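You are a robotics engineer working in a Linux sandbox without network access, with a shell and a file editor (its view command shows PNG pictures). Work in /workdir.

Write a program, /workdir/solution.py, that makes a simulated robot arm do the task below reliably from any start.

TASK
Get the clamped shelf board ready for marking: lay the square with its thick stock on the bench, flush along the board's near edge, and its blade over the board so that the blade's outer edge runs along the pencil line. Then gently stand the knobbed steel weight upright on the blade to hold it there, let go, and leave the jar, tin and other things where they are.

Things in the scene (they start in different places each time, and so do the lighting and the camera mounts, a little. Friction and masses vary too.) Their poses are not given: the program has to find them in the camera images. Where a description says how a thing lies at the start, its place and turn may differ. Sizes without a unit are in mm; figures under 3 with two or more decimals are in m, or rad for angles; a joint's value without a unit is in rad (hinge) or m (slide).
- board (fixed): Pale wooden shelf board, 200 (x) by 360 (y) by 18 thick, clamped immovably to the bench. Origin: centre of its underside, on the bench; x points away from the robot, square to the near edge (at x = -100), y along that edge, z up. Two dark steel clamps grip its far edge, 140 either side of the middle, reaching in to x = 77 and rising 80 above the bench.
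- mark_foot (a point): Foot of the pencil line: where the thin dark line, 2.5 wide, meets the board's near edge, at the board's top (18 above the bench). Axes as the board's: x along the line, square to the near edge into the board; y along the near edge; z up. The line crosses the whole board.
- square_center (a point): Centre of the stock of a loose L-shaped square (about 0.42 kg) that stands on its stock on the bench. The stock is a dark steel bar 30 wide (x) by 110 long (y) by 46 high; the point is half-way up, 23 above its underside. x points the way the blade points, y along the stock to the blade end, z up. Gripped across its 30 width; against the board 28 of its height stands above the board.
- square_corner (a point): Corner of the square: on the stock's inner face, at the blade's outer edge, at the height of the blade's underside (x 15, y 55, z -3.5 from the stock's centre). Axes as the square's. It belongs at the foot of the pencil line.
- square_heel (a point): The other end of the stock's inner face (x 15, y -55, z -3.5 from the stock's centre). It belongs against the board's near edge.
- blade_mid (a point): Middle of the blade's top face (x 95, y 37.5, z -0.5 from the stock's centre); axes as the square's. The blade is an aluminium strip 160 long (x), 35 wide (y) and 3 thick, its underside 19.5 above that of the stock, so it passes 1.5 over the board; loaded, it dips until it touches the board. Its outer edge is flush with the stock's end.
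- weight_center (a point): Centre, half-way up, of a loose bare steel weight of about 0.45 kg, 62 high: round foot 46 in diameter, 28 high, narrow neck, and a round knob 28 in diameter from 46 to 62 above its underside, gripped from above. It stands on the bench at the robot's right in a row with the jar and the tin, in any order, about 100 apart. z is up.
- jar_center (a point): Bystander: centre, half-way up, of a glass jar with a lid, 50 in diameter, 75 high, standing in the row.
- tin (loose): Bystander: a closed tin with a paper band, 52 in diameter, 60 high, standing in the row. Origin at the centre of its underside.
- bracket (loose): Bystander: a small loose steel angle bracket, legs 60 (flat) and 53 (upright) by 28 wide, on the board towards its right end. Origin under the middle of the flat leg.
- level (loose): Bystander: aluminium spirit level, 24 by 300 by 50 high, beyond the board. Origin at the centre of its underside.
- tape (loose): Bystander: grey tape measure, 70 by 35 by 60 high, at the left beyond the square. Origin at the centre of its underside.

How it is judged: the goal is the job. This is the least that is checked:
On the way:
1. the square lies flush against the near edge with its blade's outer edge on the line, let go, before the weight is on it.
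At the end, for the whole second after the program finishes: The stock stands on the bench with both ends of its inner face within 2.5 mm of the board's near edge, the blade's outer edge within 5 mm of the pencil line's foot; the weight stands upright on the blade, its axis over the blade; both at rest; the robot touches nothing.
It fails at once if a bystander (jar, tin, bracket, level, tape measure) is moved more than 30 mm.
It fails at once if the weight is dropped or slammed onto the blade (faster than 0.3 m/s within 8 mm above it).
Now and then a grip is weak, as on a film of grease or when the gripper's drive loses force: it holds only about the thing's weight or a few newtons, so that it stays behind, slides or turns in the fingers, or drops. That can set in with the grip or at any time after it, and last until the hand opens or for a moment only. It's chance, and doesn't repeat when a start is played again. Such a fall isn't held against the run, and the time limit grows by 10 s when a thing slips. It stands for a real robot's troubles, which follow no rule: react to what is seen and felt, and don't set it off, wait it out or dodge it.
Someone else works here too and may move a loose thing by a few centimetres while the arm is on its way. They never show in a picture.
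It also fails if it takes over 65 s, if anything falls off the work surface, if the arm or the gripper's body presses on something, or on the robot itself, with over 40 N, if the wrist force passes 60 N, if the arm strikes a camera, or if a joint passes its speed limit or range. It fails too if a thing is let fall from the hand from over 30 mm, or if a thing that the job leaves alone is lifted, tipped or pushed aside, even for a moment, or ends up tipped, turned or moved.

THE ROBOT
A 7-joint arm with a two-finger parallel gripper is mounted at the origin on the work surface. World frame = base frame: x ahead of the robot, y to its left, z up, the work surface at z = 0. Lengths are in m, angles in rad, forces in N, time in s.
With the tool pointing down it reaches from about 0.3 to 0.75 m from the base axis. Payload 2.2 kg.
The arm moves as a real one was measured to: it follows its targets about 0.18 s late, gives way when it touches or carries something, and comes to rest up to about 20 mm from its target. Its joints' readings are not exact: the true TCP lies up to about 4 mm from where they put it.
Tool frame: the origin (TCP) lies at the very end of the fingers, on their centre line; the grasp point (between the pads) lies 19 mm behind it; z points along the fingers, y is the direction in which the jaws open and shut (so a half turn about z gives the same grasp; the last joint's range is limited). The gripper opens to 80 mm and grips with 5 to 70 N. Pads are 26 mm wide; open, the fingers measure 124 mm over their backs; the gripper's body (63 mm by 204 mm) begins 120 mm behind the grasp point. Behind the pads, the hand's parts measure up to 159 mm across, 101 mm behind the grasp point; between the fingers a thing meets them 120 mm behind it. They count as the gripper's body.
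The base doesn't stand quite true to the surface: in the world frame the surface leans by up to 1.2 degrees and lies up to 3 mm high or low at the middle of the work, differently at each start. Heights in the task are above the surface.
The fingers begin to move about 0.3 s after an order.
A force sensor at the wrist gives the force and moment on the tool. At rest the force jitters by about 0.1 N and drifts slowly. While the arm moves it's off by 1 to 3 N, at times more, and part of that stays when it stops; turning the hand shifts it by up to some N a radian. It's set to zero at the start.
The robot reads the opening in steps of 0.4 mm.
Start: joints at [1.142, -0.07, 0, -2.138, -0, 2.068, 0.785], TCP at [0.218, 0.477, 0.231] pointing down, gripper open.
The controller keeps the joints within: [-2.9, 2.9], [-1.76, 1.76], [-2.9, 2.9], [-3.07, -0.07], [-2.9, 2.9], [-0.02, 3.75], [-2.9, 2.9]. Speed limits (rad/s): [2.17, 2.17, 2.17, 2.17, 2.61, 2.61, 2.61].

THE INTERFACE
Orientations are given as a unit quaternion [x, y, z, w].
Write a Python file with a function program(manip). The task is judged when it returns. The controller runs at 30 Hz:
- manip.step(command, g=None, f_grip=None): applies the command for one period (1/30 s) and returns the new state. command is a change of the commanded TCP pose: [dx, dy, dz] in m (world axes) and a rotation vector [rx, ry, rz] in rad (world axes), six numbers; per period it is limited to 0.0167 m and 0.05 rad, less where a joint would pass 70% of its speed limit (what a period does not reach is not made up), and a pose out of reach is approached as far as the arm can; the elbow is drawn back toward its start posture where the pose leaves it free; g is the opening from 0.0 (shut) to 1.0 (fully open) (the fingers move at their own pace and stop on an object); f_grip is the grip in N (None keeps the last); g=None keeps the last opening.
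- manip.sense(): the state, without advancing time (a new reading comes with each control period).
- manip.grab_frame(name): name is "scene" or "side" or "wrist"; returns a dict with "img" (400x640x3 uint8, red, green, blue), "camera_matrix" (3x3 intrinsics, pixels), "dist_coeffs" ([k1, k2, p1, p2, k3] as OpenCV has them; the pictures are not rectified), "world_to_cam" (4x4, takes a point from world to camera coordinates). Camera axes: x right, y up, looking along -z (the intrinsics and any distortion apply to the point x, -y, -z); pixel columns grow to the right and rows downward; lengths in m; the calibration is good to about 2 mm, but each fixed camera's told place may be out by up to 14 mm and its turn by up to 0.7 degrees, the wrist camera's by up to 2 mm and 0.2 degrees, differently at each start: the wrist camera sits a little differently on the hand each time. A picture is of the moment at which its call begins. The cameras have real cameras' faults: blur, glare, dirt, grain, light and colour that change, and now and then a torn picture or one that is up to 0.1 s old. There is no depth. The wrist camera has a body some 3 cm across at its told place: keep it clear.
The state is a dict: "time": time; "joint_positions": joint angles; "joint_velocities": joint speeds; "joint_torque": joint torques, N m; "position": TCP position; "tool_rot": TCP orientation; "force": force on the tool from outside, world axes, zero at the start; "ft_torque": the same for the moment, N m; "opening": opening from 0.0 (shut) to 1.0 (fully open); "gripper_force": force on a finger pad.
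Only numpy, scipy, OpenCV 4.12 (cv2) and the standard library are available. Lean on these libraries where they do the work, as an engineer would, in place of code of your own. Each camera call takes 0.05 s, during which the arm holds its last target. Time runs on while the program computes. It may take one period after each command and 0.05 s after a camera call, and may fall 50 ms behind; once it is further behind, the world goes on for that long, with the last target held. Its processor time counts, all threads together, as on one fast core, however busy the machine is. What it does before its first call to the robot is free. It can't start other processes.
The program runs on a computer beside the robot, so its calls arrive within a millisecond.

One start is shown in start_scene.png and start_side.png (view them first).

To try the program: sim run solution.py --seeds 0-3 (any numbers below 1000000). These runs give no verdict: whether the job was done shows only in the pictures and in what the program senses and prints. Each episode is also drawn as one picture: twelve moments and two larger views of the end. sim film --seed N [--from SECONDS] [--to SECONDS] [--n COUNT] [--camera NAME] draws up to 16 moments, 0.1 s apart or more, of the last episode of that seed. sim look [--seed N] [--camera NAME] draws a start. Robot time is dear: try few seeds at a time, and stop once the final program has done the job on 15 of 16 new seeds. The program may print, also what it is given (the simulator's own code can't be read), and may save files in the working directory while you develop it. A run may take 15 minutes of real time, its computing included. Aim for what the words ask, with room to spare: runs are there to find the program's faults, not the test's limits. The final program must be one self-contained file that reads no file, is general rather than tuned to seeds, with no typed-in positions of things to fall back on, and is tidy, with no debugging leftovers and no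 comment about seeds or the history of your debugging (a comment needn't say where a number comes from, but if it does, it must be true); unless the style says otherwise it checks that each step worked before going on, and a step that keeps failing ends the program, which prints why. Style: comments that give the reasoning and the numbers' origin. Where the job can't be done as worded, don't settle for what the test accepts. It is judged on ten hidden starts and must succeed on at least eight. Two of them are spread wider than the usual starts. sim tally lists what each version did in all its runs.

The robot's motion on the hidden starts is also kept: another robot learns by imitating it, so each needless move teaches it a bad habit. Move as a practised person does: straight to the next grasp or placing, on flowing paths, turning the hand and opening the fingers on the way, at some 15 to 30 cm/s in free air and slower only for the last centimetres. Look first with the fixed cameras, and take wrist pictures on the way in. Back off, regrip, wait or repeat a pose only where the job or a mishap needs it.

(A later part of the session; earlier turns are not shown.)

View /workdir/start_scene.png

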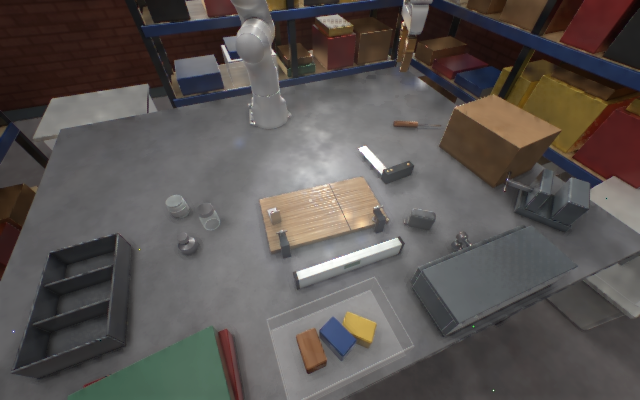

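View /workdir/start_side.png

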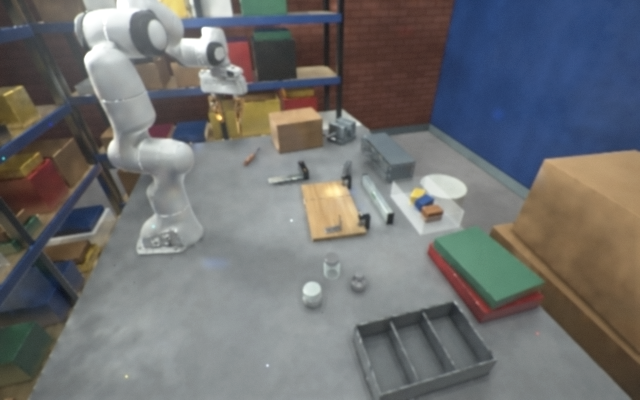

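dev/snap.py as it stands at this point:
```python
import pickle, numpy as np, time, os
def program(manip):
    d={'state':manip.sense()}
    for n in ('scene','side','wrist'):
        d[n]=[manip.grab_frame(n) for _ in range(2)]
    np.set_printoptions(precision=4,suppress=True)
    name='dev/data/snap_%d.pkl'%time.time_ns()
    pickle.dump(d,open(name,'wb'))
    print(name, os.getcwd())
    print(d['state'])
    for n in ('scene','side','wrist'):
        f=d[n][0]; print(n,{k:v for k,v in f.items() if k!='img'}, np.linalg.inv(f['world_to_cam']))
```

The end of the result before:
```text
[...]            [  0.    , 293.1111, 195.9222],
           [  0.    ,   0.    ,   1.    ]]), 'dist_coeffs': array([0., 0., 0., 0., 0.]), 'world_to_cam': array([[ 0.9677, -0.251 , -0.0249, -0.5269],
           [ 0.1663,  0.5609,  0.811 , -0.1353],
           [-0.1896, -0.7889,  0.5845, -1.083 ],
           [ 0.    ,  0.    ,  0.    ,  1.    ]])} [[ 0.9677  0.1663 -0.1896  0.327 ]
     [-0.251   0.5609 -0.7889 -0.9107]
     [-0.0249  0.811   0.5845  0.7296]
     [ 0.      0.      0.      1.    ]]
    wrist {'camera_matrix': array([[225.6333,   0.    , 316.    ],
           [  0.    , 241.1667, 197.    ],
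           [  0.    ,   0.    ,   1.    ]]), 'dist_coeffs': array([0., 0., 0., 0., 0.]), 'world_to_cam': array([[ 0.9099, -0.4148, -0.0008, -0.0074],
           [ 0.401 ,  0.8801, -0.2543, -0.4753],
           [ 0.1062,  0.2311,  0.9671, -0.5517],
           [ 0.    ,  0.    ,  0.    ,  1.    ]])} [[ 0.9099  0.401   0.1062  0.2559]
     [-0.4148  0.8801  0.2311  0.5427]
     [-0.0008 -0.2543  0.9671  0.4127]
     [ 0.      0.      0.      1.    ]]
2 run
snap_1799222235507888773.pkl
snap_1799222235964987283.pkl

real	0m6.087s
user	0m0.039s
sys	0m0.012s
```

```bash
cd /workdir; sed -i '/print(d\[/,$d' dev/snap.py; sim run dev/snap.py --seeds 2-23 | grep -c ran; cd dev/data; i=0; for f in $(ls snap_1*.pkl|sort); do mv $f s$i.pkl; i=$((i+1)); done; ls; cd ..; cat > mont.py <<'E'
import cv2,numpy as np
def mont(ims,cols,name):
    ims=list(ims)
    while len(ims)%cols: ims.append(np.zeros_like(ims[0]))
    cv2.imwrite(name,np.vstack([np.hstack(ims[i:i+cols]) for i in range(0,len(ims),cols)])[:,:,::-1])
E
python3 -c "
import pickle
from mont import *
D=[pickle.load(open(f'data/s{i}.pkl','rb')) for i in range(24)]
mont([d['wrist'][0]['img'] for d in D[:12]],3,'a.png')
mont([d['wrist'][0]['img'] for d in D[12:]],3,'a2.png')
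mont([d['scene'][0]['img'][80:320,120:520] for d in D],4,'b.png')
mont([d['side'][0]['img'][120:340,200:460] for d in D],6,'c.png')
"
```

View /workdir/dev/a.png

View /workdir/dev/a2.png

View /workdir/dev/b.png

View /workdir/dev/c.png

```text
22
s0.pkl
s1.pkl
s10.pkl
s11.pkl
s12.pkl
s13.pkl
s14.pkl
s15.pkl
s16.pkl
s17.pkl
s18.pkl
s19.pkl
s2.pkl
s20.pkl
s21.pkl
s22.pkl
s23.pkl
s3.pkl
s4.pkl
s5.pkl
s6.pkl
s7.pkl
s8.pkl
s9.pkl
```

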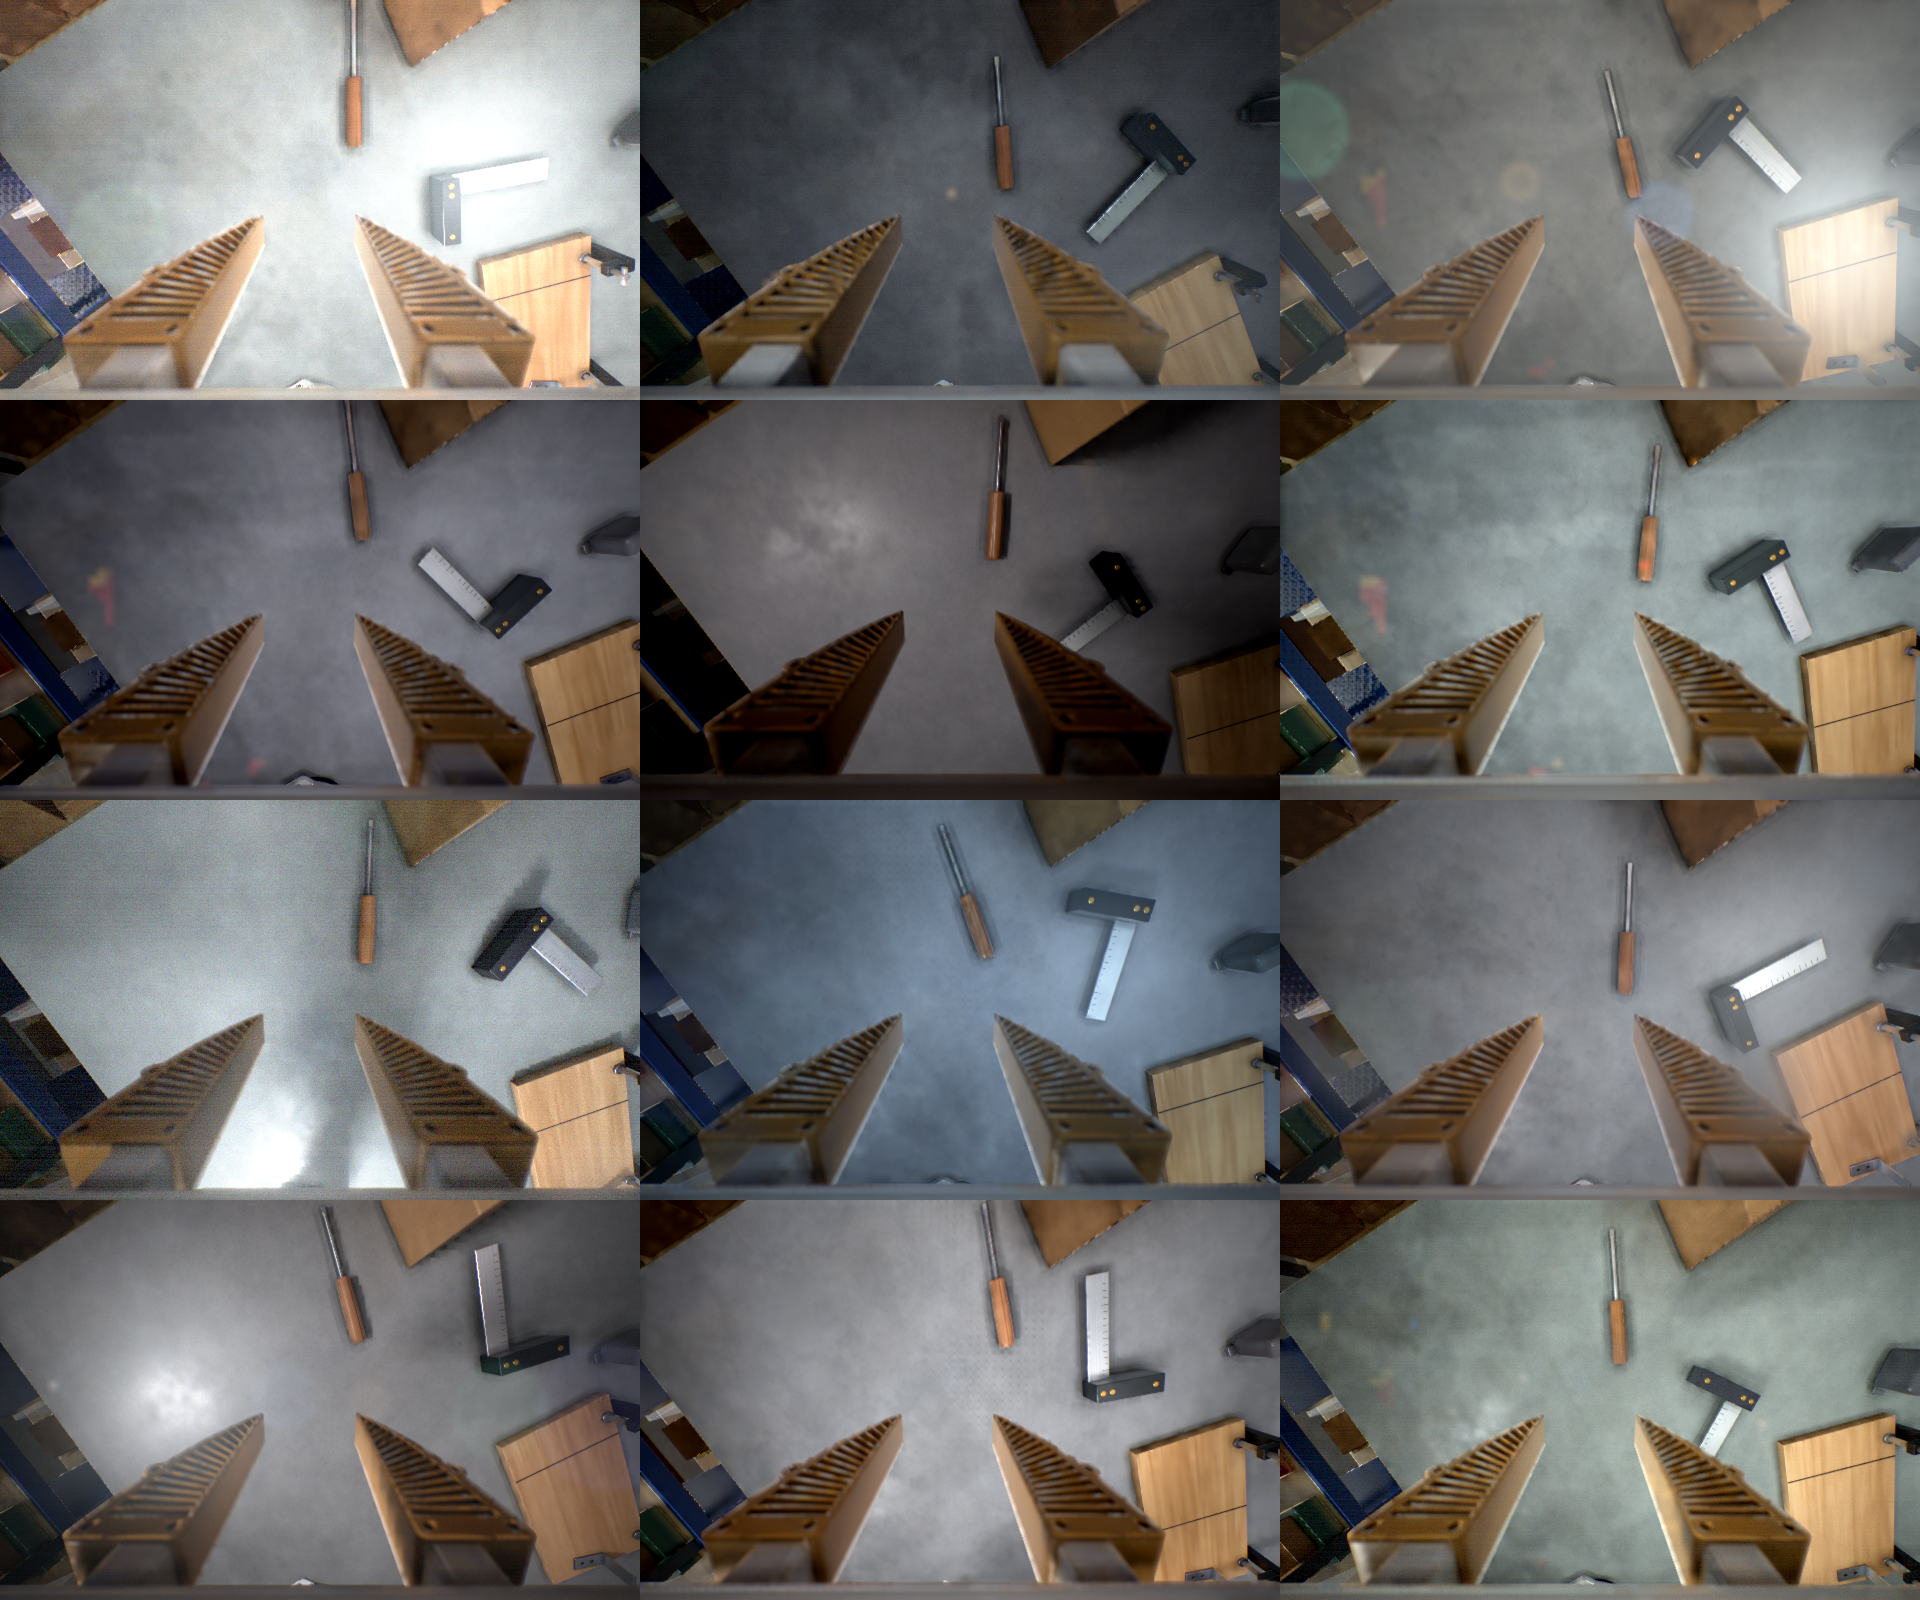

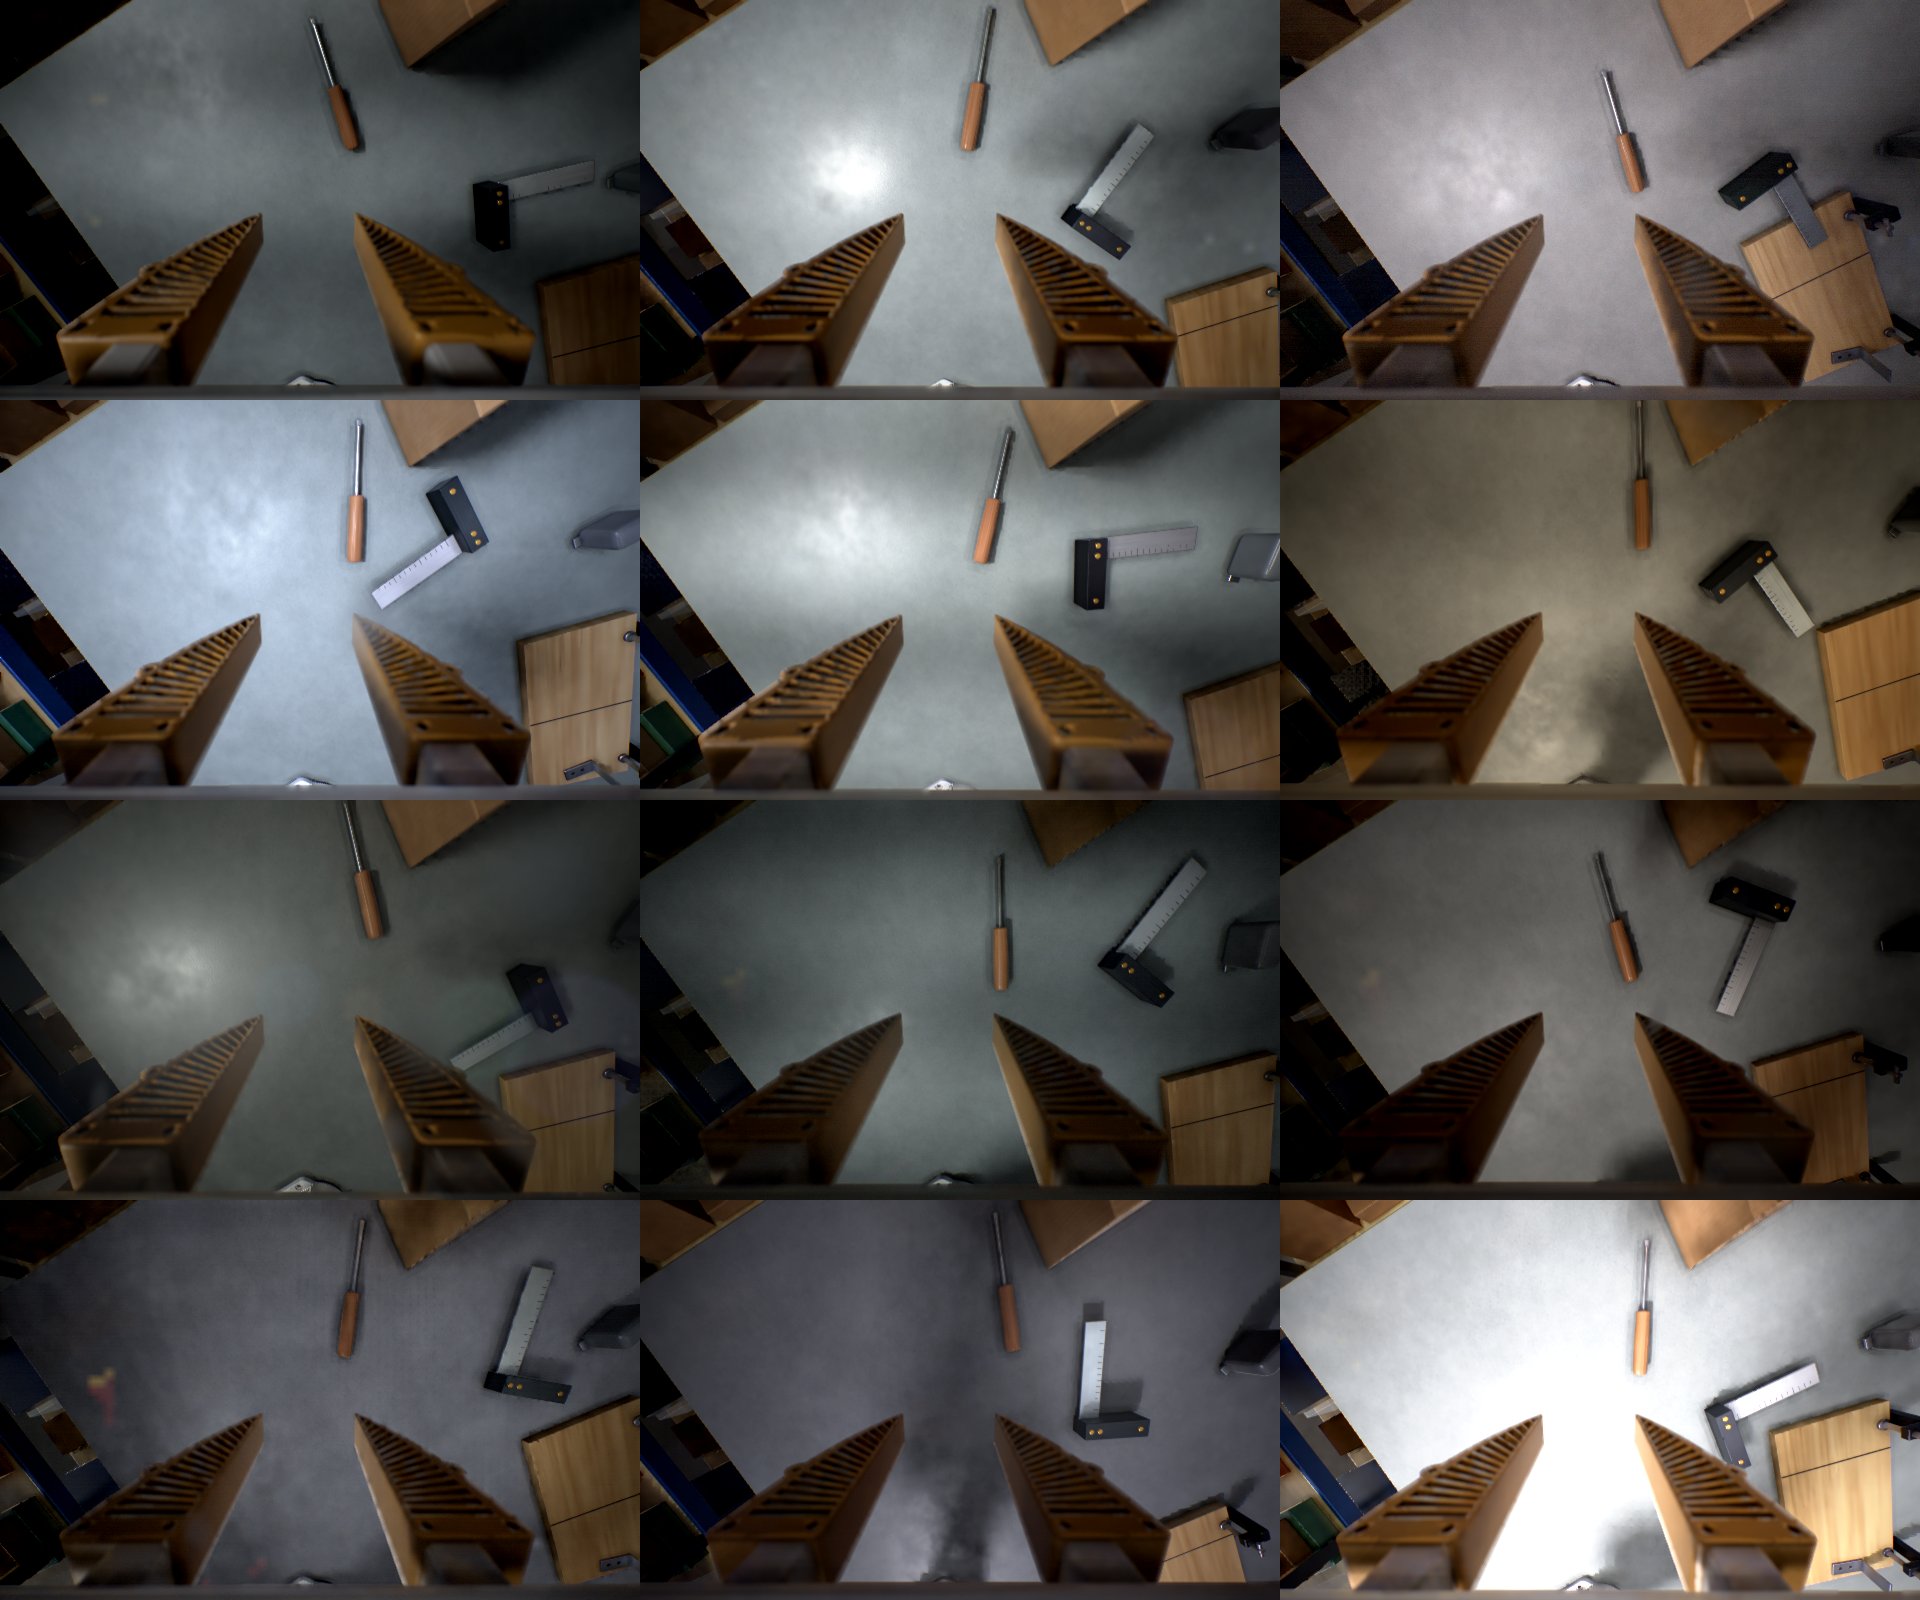

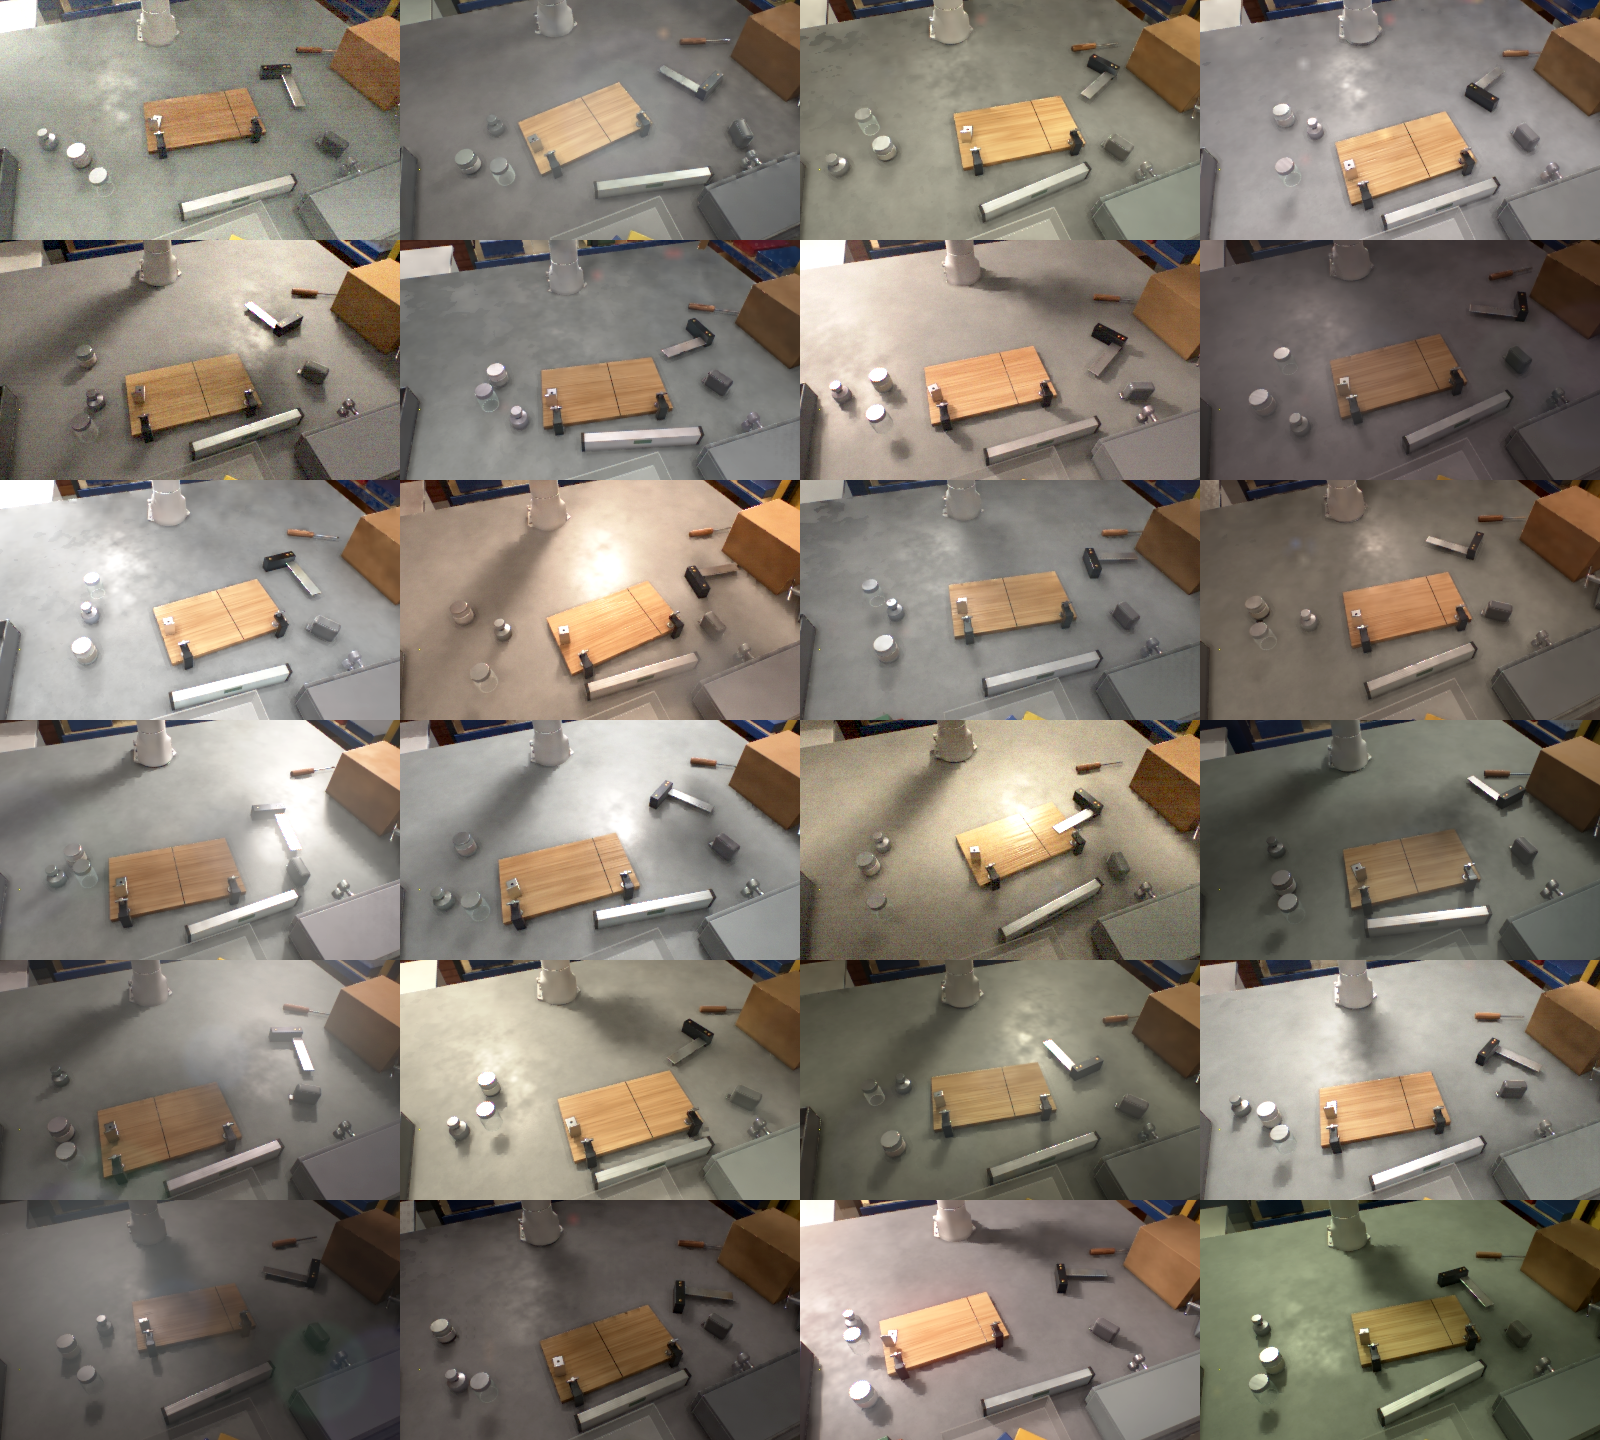

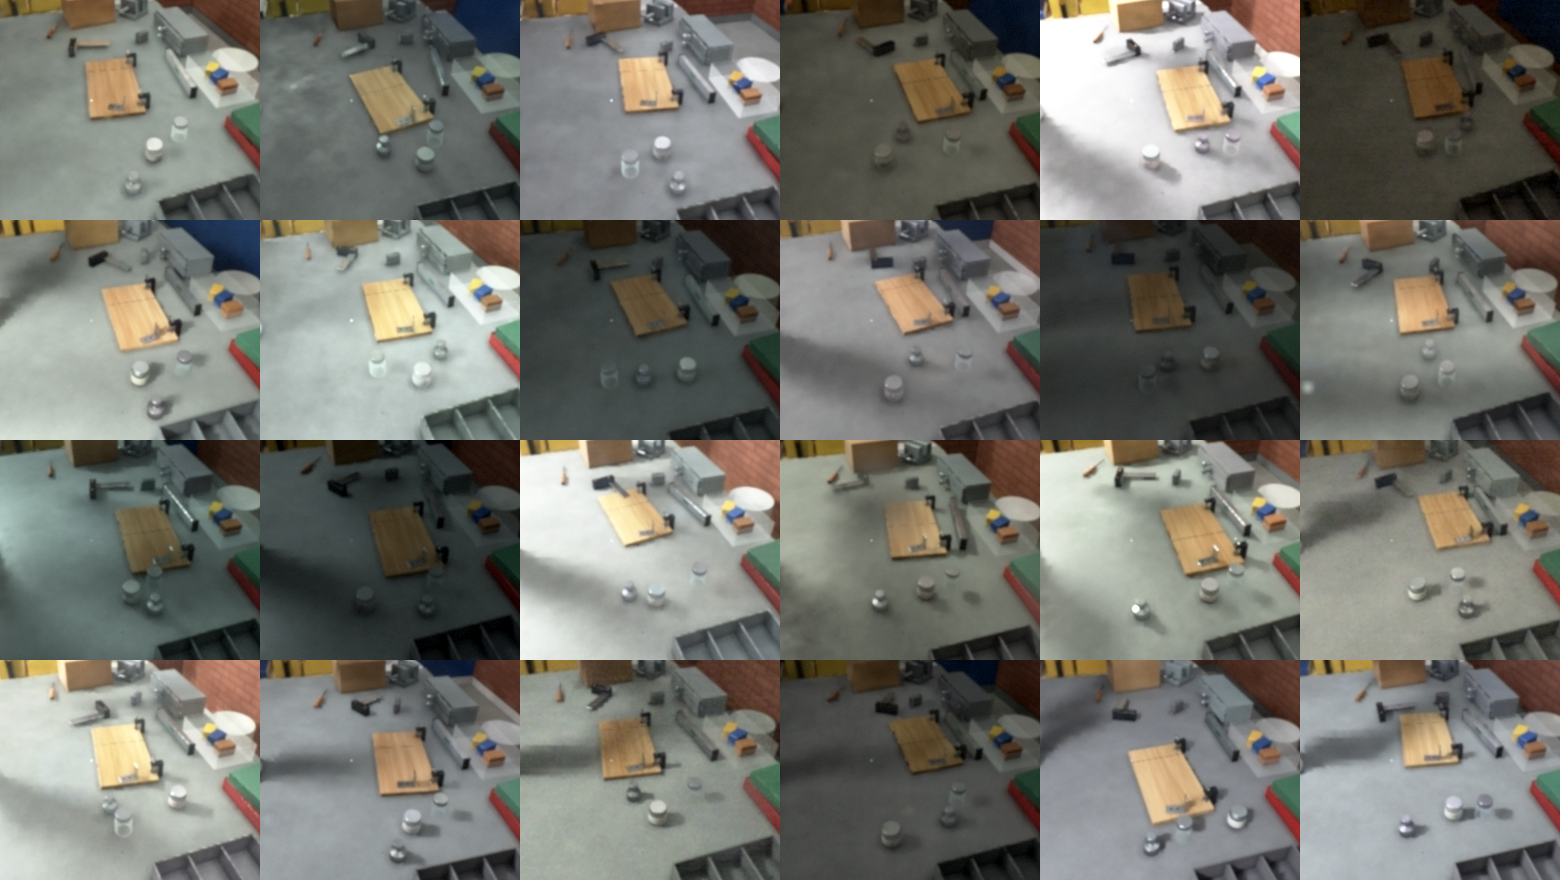

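```bash
cd /workdir; cat > dev/probe.py <<'E'
import pickle, numpy as np, time
from scipy.spatial.transform import Rotation as Rot
def program(m):
    log=[];fr=[]
    s=m.sense(); cp=np.array(s['position']); cy=1.142
    def step(d,g=None):
        s=m.step(d,g); log.append((cp.copy(),cy,s))
    def go(p,y,T,g=None,wait=0.8):
        nonlocal cp,cy
        p0,y0=cp.copy(),cy; n=int(T*30)
        for i in range(1,n+1):
            u=i/n; u=u**3*(10-15*u+6*u*u)
            q=p0+(np.array(p)-p0)*u; yy=y0+(y-y0)*u
            d=[*(q-cp),0,0,yy-cy]; cp,cy=q,yy
            step(d,g)
            if i%15==0: fr.append((m.sense(),m.grab_frame('wrist')))
        for i in range(int(wait*30)): step([0]*6)
        fr.append((m.sense(),m.grab_frame('wrist')))
    go([.36,.33,.12],1.57,1.5)
    go([.36,.33,.07],1.57,.8,g=.6)
    go([.365,.33,.07],1.57,.3)
    go([.36,.33,.07],1.57,.3)
    go([.35,.05,.12],1.57,2,g=.375)
    go([.42,-.3,.16],-.5,2.5,g=.7)
    go([.42,-.3,.11],-.5,.8)
    pickle.dump((log,fr),open('dev/data/probe.pkl','wb'))
E
sim run dev/probe.py --seeds 0; cd dev; python3 -c "
import pickle,numpy as np
from mont import *
from scipy.spatial.transform import Rotation as Rot
np.set_printoptions(precision=1,suppress=True,linewidth=200)
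log,fr=pickle.load(open('data/probe.pkl','rb'))
for cp,cy,s in log[::5]:
    e=(Rot.from_quat(s['tool_rot'])*(Rot.from_euler('z',cy)*Rot.from_euler('x',np.pi)).inv()).as_rotvec(degrees=True)
    print('%.2f'%s['time'],cp*1e3,(s['position']-cp)*1e3,e,s['force'],'%.3f'%s['opening'])
for s,f in fr:
    T=np.eye(4);T[:3,:3]=Rot.from_quat(s['tool_rot']).as_matrix();T[:3,3]=s['position']
    C=np.linalg.inv(T)@np.linalg.inv(f['world_to_cam']);print(s['time'],C[:3,3]*1e3,Rot.from_matrix(C[:3,:3]).as_euler('xyz',degrees=True))
mont([fr[i][1]['img'] for i in (1,3,5,10,12,15,16,18,-1)],3,'a.png')
"
```

View /workdir/dev/a.png

```text
seed 0: ran (16.15 s)
  peaks (forces smoothed over 0.04 s; joint_speed as a share of its limit): {'wrist_N': 1.55, 'joint_speed': 0.39}
seed 0 drawn, picture: /workdir/pics/film_25_0.png
1 run
0.03 [218.1 477.1 228. ] [-0.  0.  0.] [-0.3  0.1 -0. ] [ 0.2  0.1 -0.1] 0.998
0.20 [220.9 474.3 226. ] [-2.7  2.8  2.1] [-0.3  0.1 -0.5] [-0.2 -0.  -0.2] 0.998
0.37 [232.  462.8 217.5] [-12.9  13.2   9.8] [-0.4  0.2 -2.3] [-0.9  1.2  0.8] 0.998
0.58 [252.7 441.3 201.7] [-19.   20.4  14.2] [-0.9  0.5 -3.2] [-2.9  0.7 -0.7] 0.998
0.75 [280.2 412.7 180.8] [-26.7  31.4  20.5] [-1.   0.7 -5.3] [-3.2 -0.5  1.2] 0.998
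0.92 [309.4 382.5 158.5] [-29.8  36.7  23.4] [-0.9  0.7 -6. ] [-2.1 -0.  -1.8] 0.998
1.13 [334.7 356.2 139.2] [-17.   20.2  15.8] [-0.6  0.8 -4.3] [-0.7  0.5 -0.7] 0.998
1.30 [351.8 338.5 126.3] [-15.6  14.9  14.3] [-0.6  0.9 -4.1] [-3.7 -0.5 -0.4] 0.998
1.47 [359.1 330.9 120.7] [-10.   8.   9.] [-0.5  0.8 -2.5] [-2.6 -0.3 -0.5] 0.998
1.68 [360. 330. 120.] [-1.9 -1.   1.7] [-0.7  0.8 -1.1] [-3.  -0.1 -0.5] 0.998
1.85 [360. 330. 120.] [-1.5 -1.3  0.9] [-0.7  0.8 -0.9] [-2.8  0.3 -0.3] 0.998
2.02 [360. 330. 120.] [-2.  -0.6  1. ] [-0.7  0.8 -0.8] [-3.2  0.2 -0. ] 0.998
2.18 [360. 330. 120.] [-2.1 -0.5  1. ] [-0.8  0.8 -0.8] [-3.3  0.3 -0.2] 0.998
2.35 [360. 330. 120.] [-2.  -0.7  1. ] [-0.8  0.8 -0.8] [-3.1 -0.  -0. ] 0.998
2.57 [360.  330.  119.7] [-1.9 -0.8  1.2] [-0.8  0.8 -0.8] [-3.1 -0.  -0.2] 0.998
2.73 [360.  330.  112.4] [-1.8 -0.7  8.6] [-0.8  0.8 -0.8] [-3.1  0.3 -0.4] 0.998
2.90 [360. 330.  95.] [-1.1 -0.4 21.9] [-0.6  0.5 -0.8] [-2.7 -0.4  0.9] 0.923
3.12 [360.  330.   77.6] [-0.9 -1.6 18.8] [-0.7  0.2 -0.6] [-2.7 -0.  -0.8] 0.660
3.28 [360.  330.   70.3] [-0.8 -2.5 10.3] [-1.   0.3 -0.6] [-2.9 -0.3 -0.4] 0.602
3.45 [360. 330.  70.] [-0.4 -2.8  1.3] [-1.2  0.3 -0.5] [-3.4  0.  -0.2] 0.598
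3.62 [360. 330.  70.] [-0.5 -2.9 -0.4] [-1.3  0.4 -0.5] [-3.4  0.1 -0.1] 0.598
3.78 [360. 330.  70.] [-0.5 -2.8 -0.4] [-1.2  0.4 -0.5] [-3.3 -0.3 -0.2] 0.598
3.95 [360. 330.  70.] [-0.5 -2.8 -0.5] [-1.2  0.4 -0.5] [-3.3  0.1 -0.2] 0.598
4.12 [360. 330.  70.] [-0.6 -2.7 -0.5] [-1.2  0.4 -0.5] [-3.2 -0.2 -0.1] 0.598
4.33 [362. 330.  70.] [-2.6 -2.7 -0.5] [-1.2  0.4 -0.5] [-3.3  0.1 -0.1] 0.598
4.50 [365. 330.  70.] [-4.8 -3.2 -0.5] [-1.1  0.4 -0.5] [-3.2  0.1 -0.2] 0.598
4.67 [365. 330.  70.] [-3.1 -4.7 -0.4] [-1.1  0.4 -0.6] [-3.2 -0.6 -0.4] 0.598
4.83 [365. 330.  70.] [-2.8 -5.  -0.4] [-1.1  0.4 -0.6] [-3.3 -0.1 -0.1] 0.598
5.00 [365. 330.  70.] [-3.1 -4.7 -0.4] [-1.1  0.4 -0.5] [-3.3  0.  -0. ] 0.598
5.17 [365. 330.  70.] [-3.3 -4.5 -0.4] [-1.1  0.4 -0.5] [-3.4 -0.4 -0.2] 0.598
5.38 [364.9 330.   70. ] [-3.2 -4.5 -0.4] [-1.   0.4 -0.5] [-3.1  0.  -0. ] 0.598
5.55 [361. 330.  70.] [ 0.6 -4.4 -0.4] [-1.   0.5 -0.5] [-3.1 -0.2  0.3] 0.598
5.72 [360. 330.  70.] [ 0.4 -3.1 -0.4] [-1.   0.5 -0.3] [-3.  -0.4  0. ] 0.598
5.88 [360. 330.  70.] [-0.6 -2.  -0.4] [-1.   0.5 -0.1] [-3.2 -0.1  0.1] 0.598
6.05 [360. 330.  70.] [-0.5 -2.  -0.4] [-1.   0.5 -0.2] [-3.2 -0.1 -0. ] 0.598
6.22 [360. 330.  70.] [-0.4 -2.2 -0.5] [-1.   0.5 -0.2] [-3.2 -0.1 -0.2] 0.598
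6.38 [360. 330.  70.] [-0.4 -2.2 -0.5] [-1.   0.5 -0.2] [-3.2  0.1 -0.3] 0.598
6.60 [360.  329.7  70.1] [-0.5 -1.8 -0.5] [-1.   0.5 -0.2] [-3.1 -0.1 -0.1] 0.598
6.77 [359.8 324.6  71. ] [-0.2  3.1 -1.4] [-1.   0.5 -0.2] [-3.3 -0.1 -0.2] 0.598
6.93 [359.3 310.   73.6] [ 1.6 15.3 -4.5] [-1.   0.6 -0.5] [-3.2  0.6  0.6] 0.484
7.15 [358.4 284.3  78.2] [  3.7  25.7 -10.2] [-1.3  0.9 -0.5] [-2.7  0.8  0.6] 0.378
7.32 [357.1 249.1  84.5] [  5.5  41.4 -13.7] [-1.2  1.1 -0.6] [-2.7  1.5 -0.1] 0.374
7.48 [355.6 207.4  91.9] [  8.5  50.5 -15.7] [-1.   1.2 -0.7] [-3.3  1.4 -0.4] 0.374
7.70 [354.1 163.9  99.7] [ 13.2  40.3 -13.3] [-0.6  0.7 -0.9] [-3.1 -0.2 -0.9] 0.374
7.87 [352.6 123.2 106.9] [ 13.1  46.3 -13.6] [-0.4  0.3 -0.8] [-2.9  0.6  0.9] 0.374
8.03 [351.4  89.7 112.9] [ 12.4  39.6 -12.4] [-0.5  0.4 -0.8] [-3.3 -1.  -0.8] 0.374
8.25 [350.6  66.2 117.1] [10.5 19.5 -7.2] [-0.2  0.3 -0.9] [-2.7 -1.9  0.2] 0.374
8.42 [350.1  53.7 119.3] [ 8.1 15.8 -5.1] [-0.1  0.2 -0.9] [-3.6 -0.3  0.5] 0.374
8.58 [350.   50.1 120. ] [ 6.9  8.4 -3.4] [ 0.   0.1 -0.8] [-3.2 -0.1 -0.4] 0.374
8.80 [350.  50. 120.] [ 6.5  3.4 -2.6] [ 0.1  0.  -0.8] [-3.  -0.1  0. ] 0.374
8.97 [350.  50. 120.] [ 6.3  3.  -2.8] [ 0.1  0.1 -0.8] [-3.4 -0.2  0.3] 0.374
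9.13 [350.  50. 120.] [ 6.3  2.2 -2.7] [-0.1  0.  -0.7] [-3.1 -0.   0.2] 0.374
9.30 [350.  50. 120.] [ 6.4  1.2 -2.6] [-0.3 -0.  -0.6] [-3.2 -0.1 -0.1] 0.374
9.47 [350.  50. 120.] [ 6.5  0.3 -2.5] [-0.5 -0.1 -0.5] [-3.1 -0.2 -0. ] 0.374
9.68 [350.1  49.5 120.1] [ 6.4 -0.1 -2.4] [-0.7 -0.1 -0.3] [-3.1 -0.1 -0.1] 0.374
9.85 [351.   45.  120.6] [ 5.5  4.  -2.8] [-0.7 -0.1  1.1] [-3.1  0.2  0.3] 0.374
10.02 [353.4  33.1 121.9] [ 3.7 11.7 -3.9] [-0.6 -0.1  4.1] [-3.6  1.3 -0.9] 0.528
10.23 [357.5  12.5 124.3] [ 1.2 16.6 -6.3] [-0.4 -0.   7.6] [-4.   1.4  0.2] 0.695
10.40 [363.3 -16.7 127.6] [-3.4 28.5 -9.4] [-0.4 -0.  11.5] [-2.8  1.5  0.3] 0.699
10.57 [370.6 -53.1 131.8] [-6.6 37.2 -9.7] [-0.4 -0.3 14.5] [-0.6 -0.3 -0. ] 0.699
10.78 [378.9 -94.6 136.5] [-8.1 35.1 -5.3] [-0.7 -0.9 14.6] [-0.7 -1.9  0.2] 0.699
10.95 [ 387.6 -138.1  141.5] [-10.9  46.4  -4.9] [-0.8 -1.  17.3] [ 4.1 -1.7 -0.1] 0.699
11.12 [ 396.1 -180.7  146.4] [-11.9  47.1  -3.9] [-0.9 -1.1 17.9] [ 2.9 -3.8 -0.3] 0.699
11.33 [ 403.9 -219.5  150.8] [-10.4  33.4  -2.6] [-1.  -1.  14.7] [ 4.  -4.9 -0. ] 0.699
11.50 [ 410.4 -251.8  154.5] [-10.2  35.5  -3.7] [-1.  -0.8 14.3] [ 5.9 -5.8 -3.3] 0.699
11.67 [ 415.2 -276.   157.3] [-8.7 28.1 -2.8] [-1.1 -0.7 11.7] [ 6.  -8.3  1.3] 0.699
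11.88 [ 418.2 -291.2  159. ] [-5.7 12.4 -2.4] [-1.1 -0.5  7.3] [ 5.6 -9.6 -0.7] 0.699
12.05 [ 419.7 -298.4  159.8] [-3.9  7.3 -3.2] [-1.  -0.4  5.2] [ 6.1 -8.4 -0.9] 0.699
12.22 [ 420. -300.  160.] [-2.6  0.3 -2.8] [-1.  -0.3  3.1] [ 6.  -9.6  0.5] 0.699
12.43 [ 420. -300.  160.] [-1.7 -2.7 -2.8] [-1.  -0.2  2.2] [ 5.7 -8.9  0.2] 0.699
12.60 [ 420. -300.  160.] [-1.2 -2.2 -2.8] [-1.  -0.2  2.1] [ 6.4 -8.8  0.2] 0.699
12.77 [ 420. -300.  160.] [-1.1 -2.  -2.8] [-1.  -0.2  2.1] [ 6.  -9.1  0.1] 0.699
12.93 [ 420. -300.  160.] [-1.2 -2.1 -2.7] [-1.  -0.2  2.1] [ 5.9 -8.9  0. ] 0.699
13.10 [ 420. -300.  160.] [-1.3 -2.1 -2.7] [-1.  -0.2  2. ] [ 6.1 -9.  -0.1] 0.699
13.32 [ 420.  -300.   156.8] [-1.3 -2.1  0.5] [-1.  -0.2  2. ] [ 6.2 -9.3  0.1] 0.699
13.48 [ 420.  -300.   142.7] [-1.6 -1.7 13.1] [-0.9 -0.1  2. ] [ 5.4 -8.6  0.5] 0.699
13.65 [ 420.  -300.   123.8] [-3.7 -0.1 23.3] [-0.4  0.6  1.9] [ 5.2 -9.   0.1] 0.699
13.87 [ 420.  -300.   111.8] [-3.2 -0.5 14.5] [-0.1  1.1  1.7] [ 5.3 -9.3  0. ] 0.699
14.03 [ 420. -300.  110.] [-2.9 -0.8  3.6] [-0.1  1.3  1.6] [ 5.4 -8.8 -0.4] 0.699
14.20 [ 420. -300.  110.] [-3.  -0.9 -0.7] [0.  1.5 1.6] [ 6.1 -9.1 -0.4] 0.699
14.37 [ 420. -300.  110.] [-2.9 -1.  -0.7] [0.  1.4 1.6] [ 5.7 -9.1  0. ] 0.699
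14.53 [ 420. -300.  110.] [-2.9 -0.9 -0.7] [0.  1.4 1.6] [ 6.2 -9.1  0.1] 0.699
14.70 [ 420. -300.  110.] [-2.8 -0.8 -0.8] [0.1 1.4 1.6] [ 6.  -9.3  0. ] 0.699
0.5 [  74.3    7.1 -185.1] [165.6  -0.   89.9]
1.05 [  74.3    7.1 -185.1] [165.6  -0.   89.9]
1.6 [  74.3    7.1 -185.1] [165.6  -0.   89.9]
2.45 [  74.3    7.1 -185.1] [165.6  -0.   89.9]
3.0 [  74.3    7.1 -185.1] [165.6  -0.   89.9]
4.15 [  74.3    7.1 -185.1] [165.6  -0.   89.9]
5.3 [  74.3    7.1 -185.1] [165.6  -0.   89.9]
6.45 [  74.3    7.1 -185.1] [165.6  -0.   89.9]
7.0 [  74.3    7.1 -185.1] [165.6  -0.   89.9]
7.55 [  74.3    7.1 -185.1] [165.6  -0.   89.9]
8.1 [  74.3    7.1 -185.1] [165.6  -0.   89.9]
8.65 [  74.3    7.1 -185.1] [165.6  -0.   89.9]
9.5 [  74.3    7.1 -185.1] [165.6  -0.   89.9]
10.05 [  74.3    7.1 -185.1] [165.6  -0.   89.9]
10.6 [  74.3    7.1 -185.1] [165.6  -0.   89.9]
11.15 [  74.3    7.1 -185.1] [165.6  -0.   89.9]
11.7 [  74.3    7.1 -185.1] [165.6  -0.   89.9]
12.25 [  74.3    7.1 -185.1] [165.6  -0.   89.9]
13.1 [  74.3    7.1 -185.1] [165.6  -0.   89.9]
13.65 [  74.3    7.1 -185.1] [165.6  -0.   89.9]
14.8 [  74.3    7.1 -185.1] [165.6  -0.   89.9]
```

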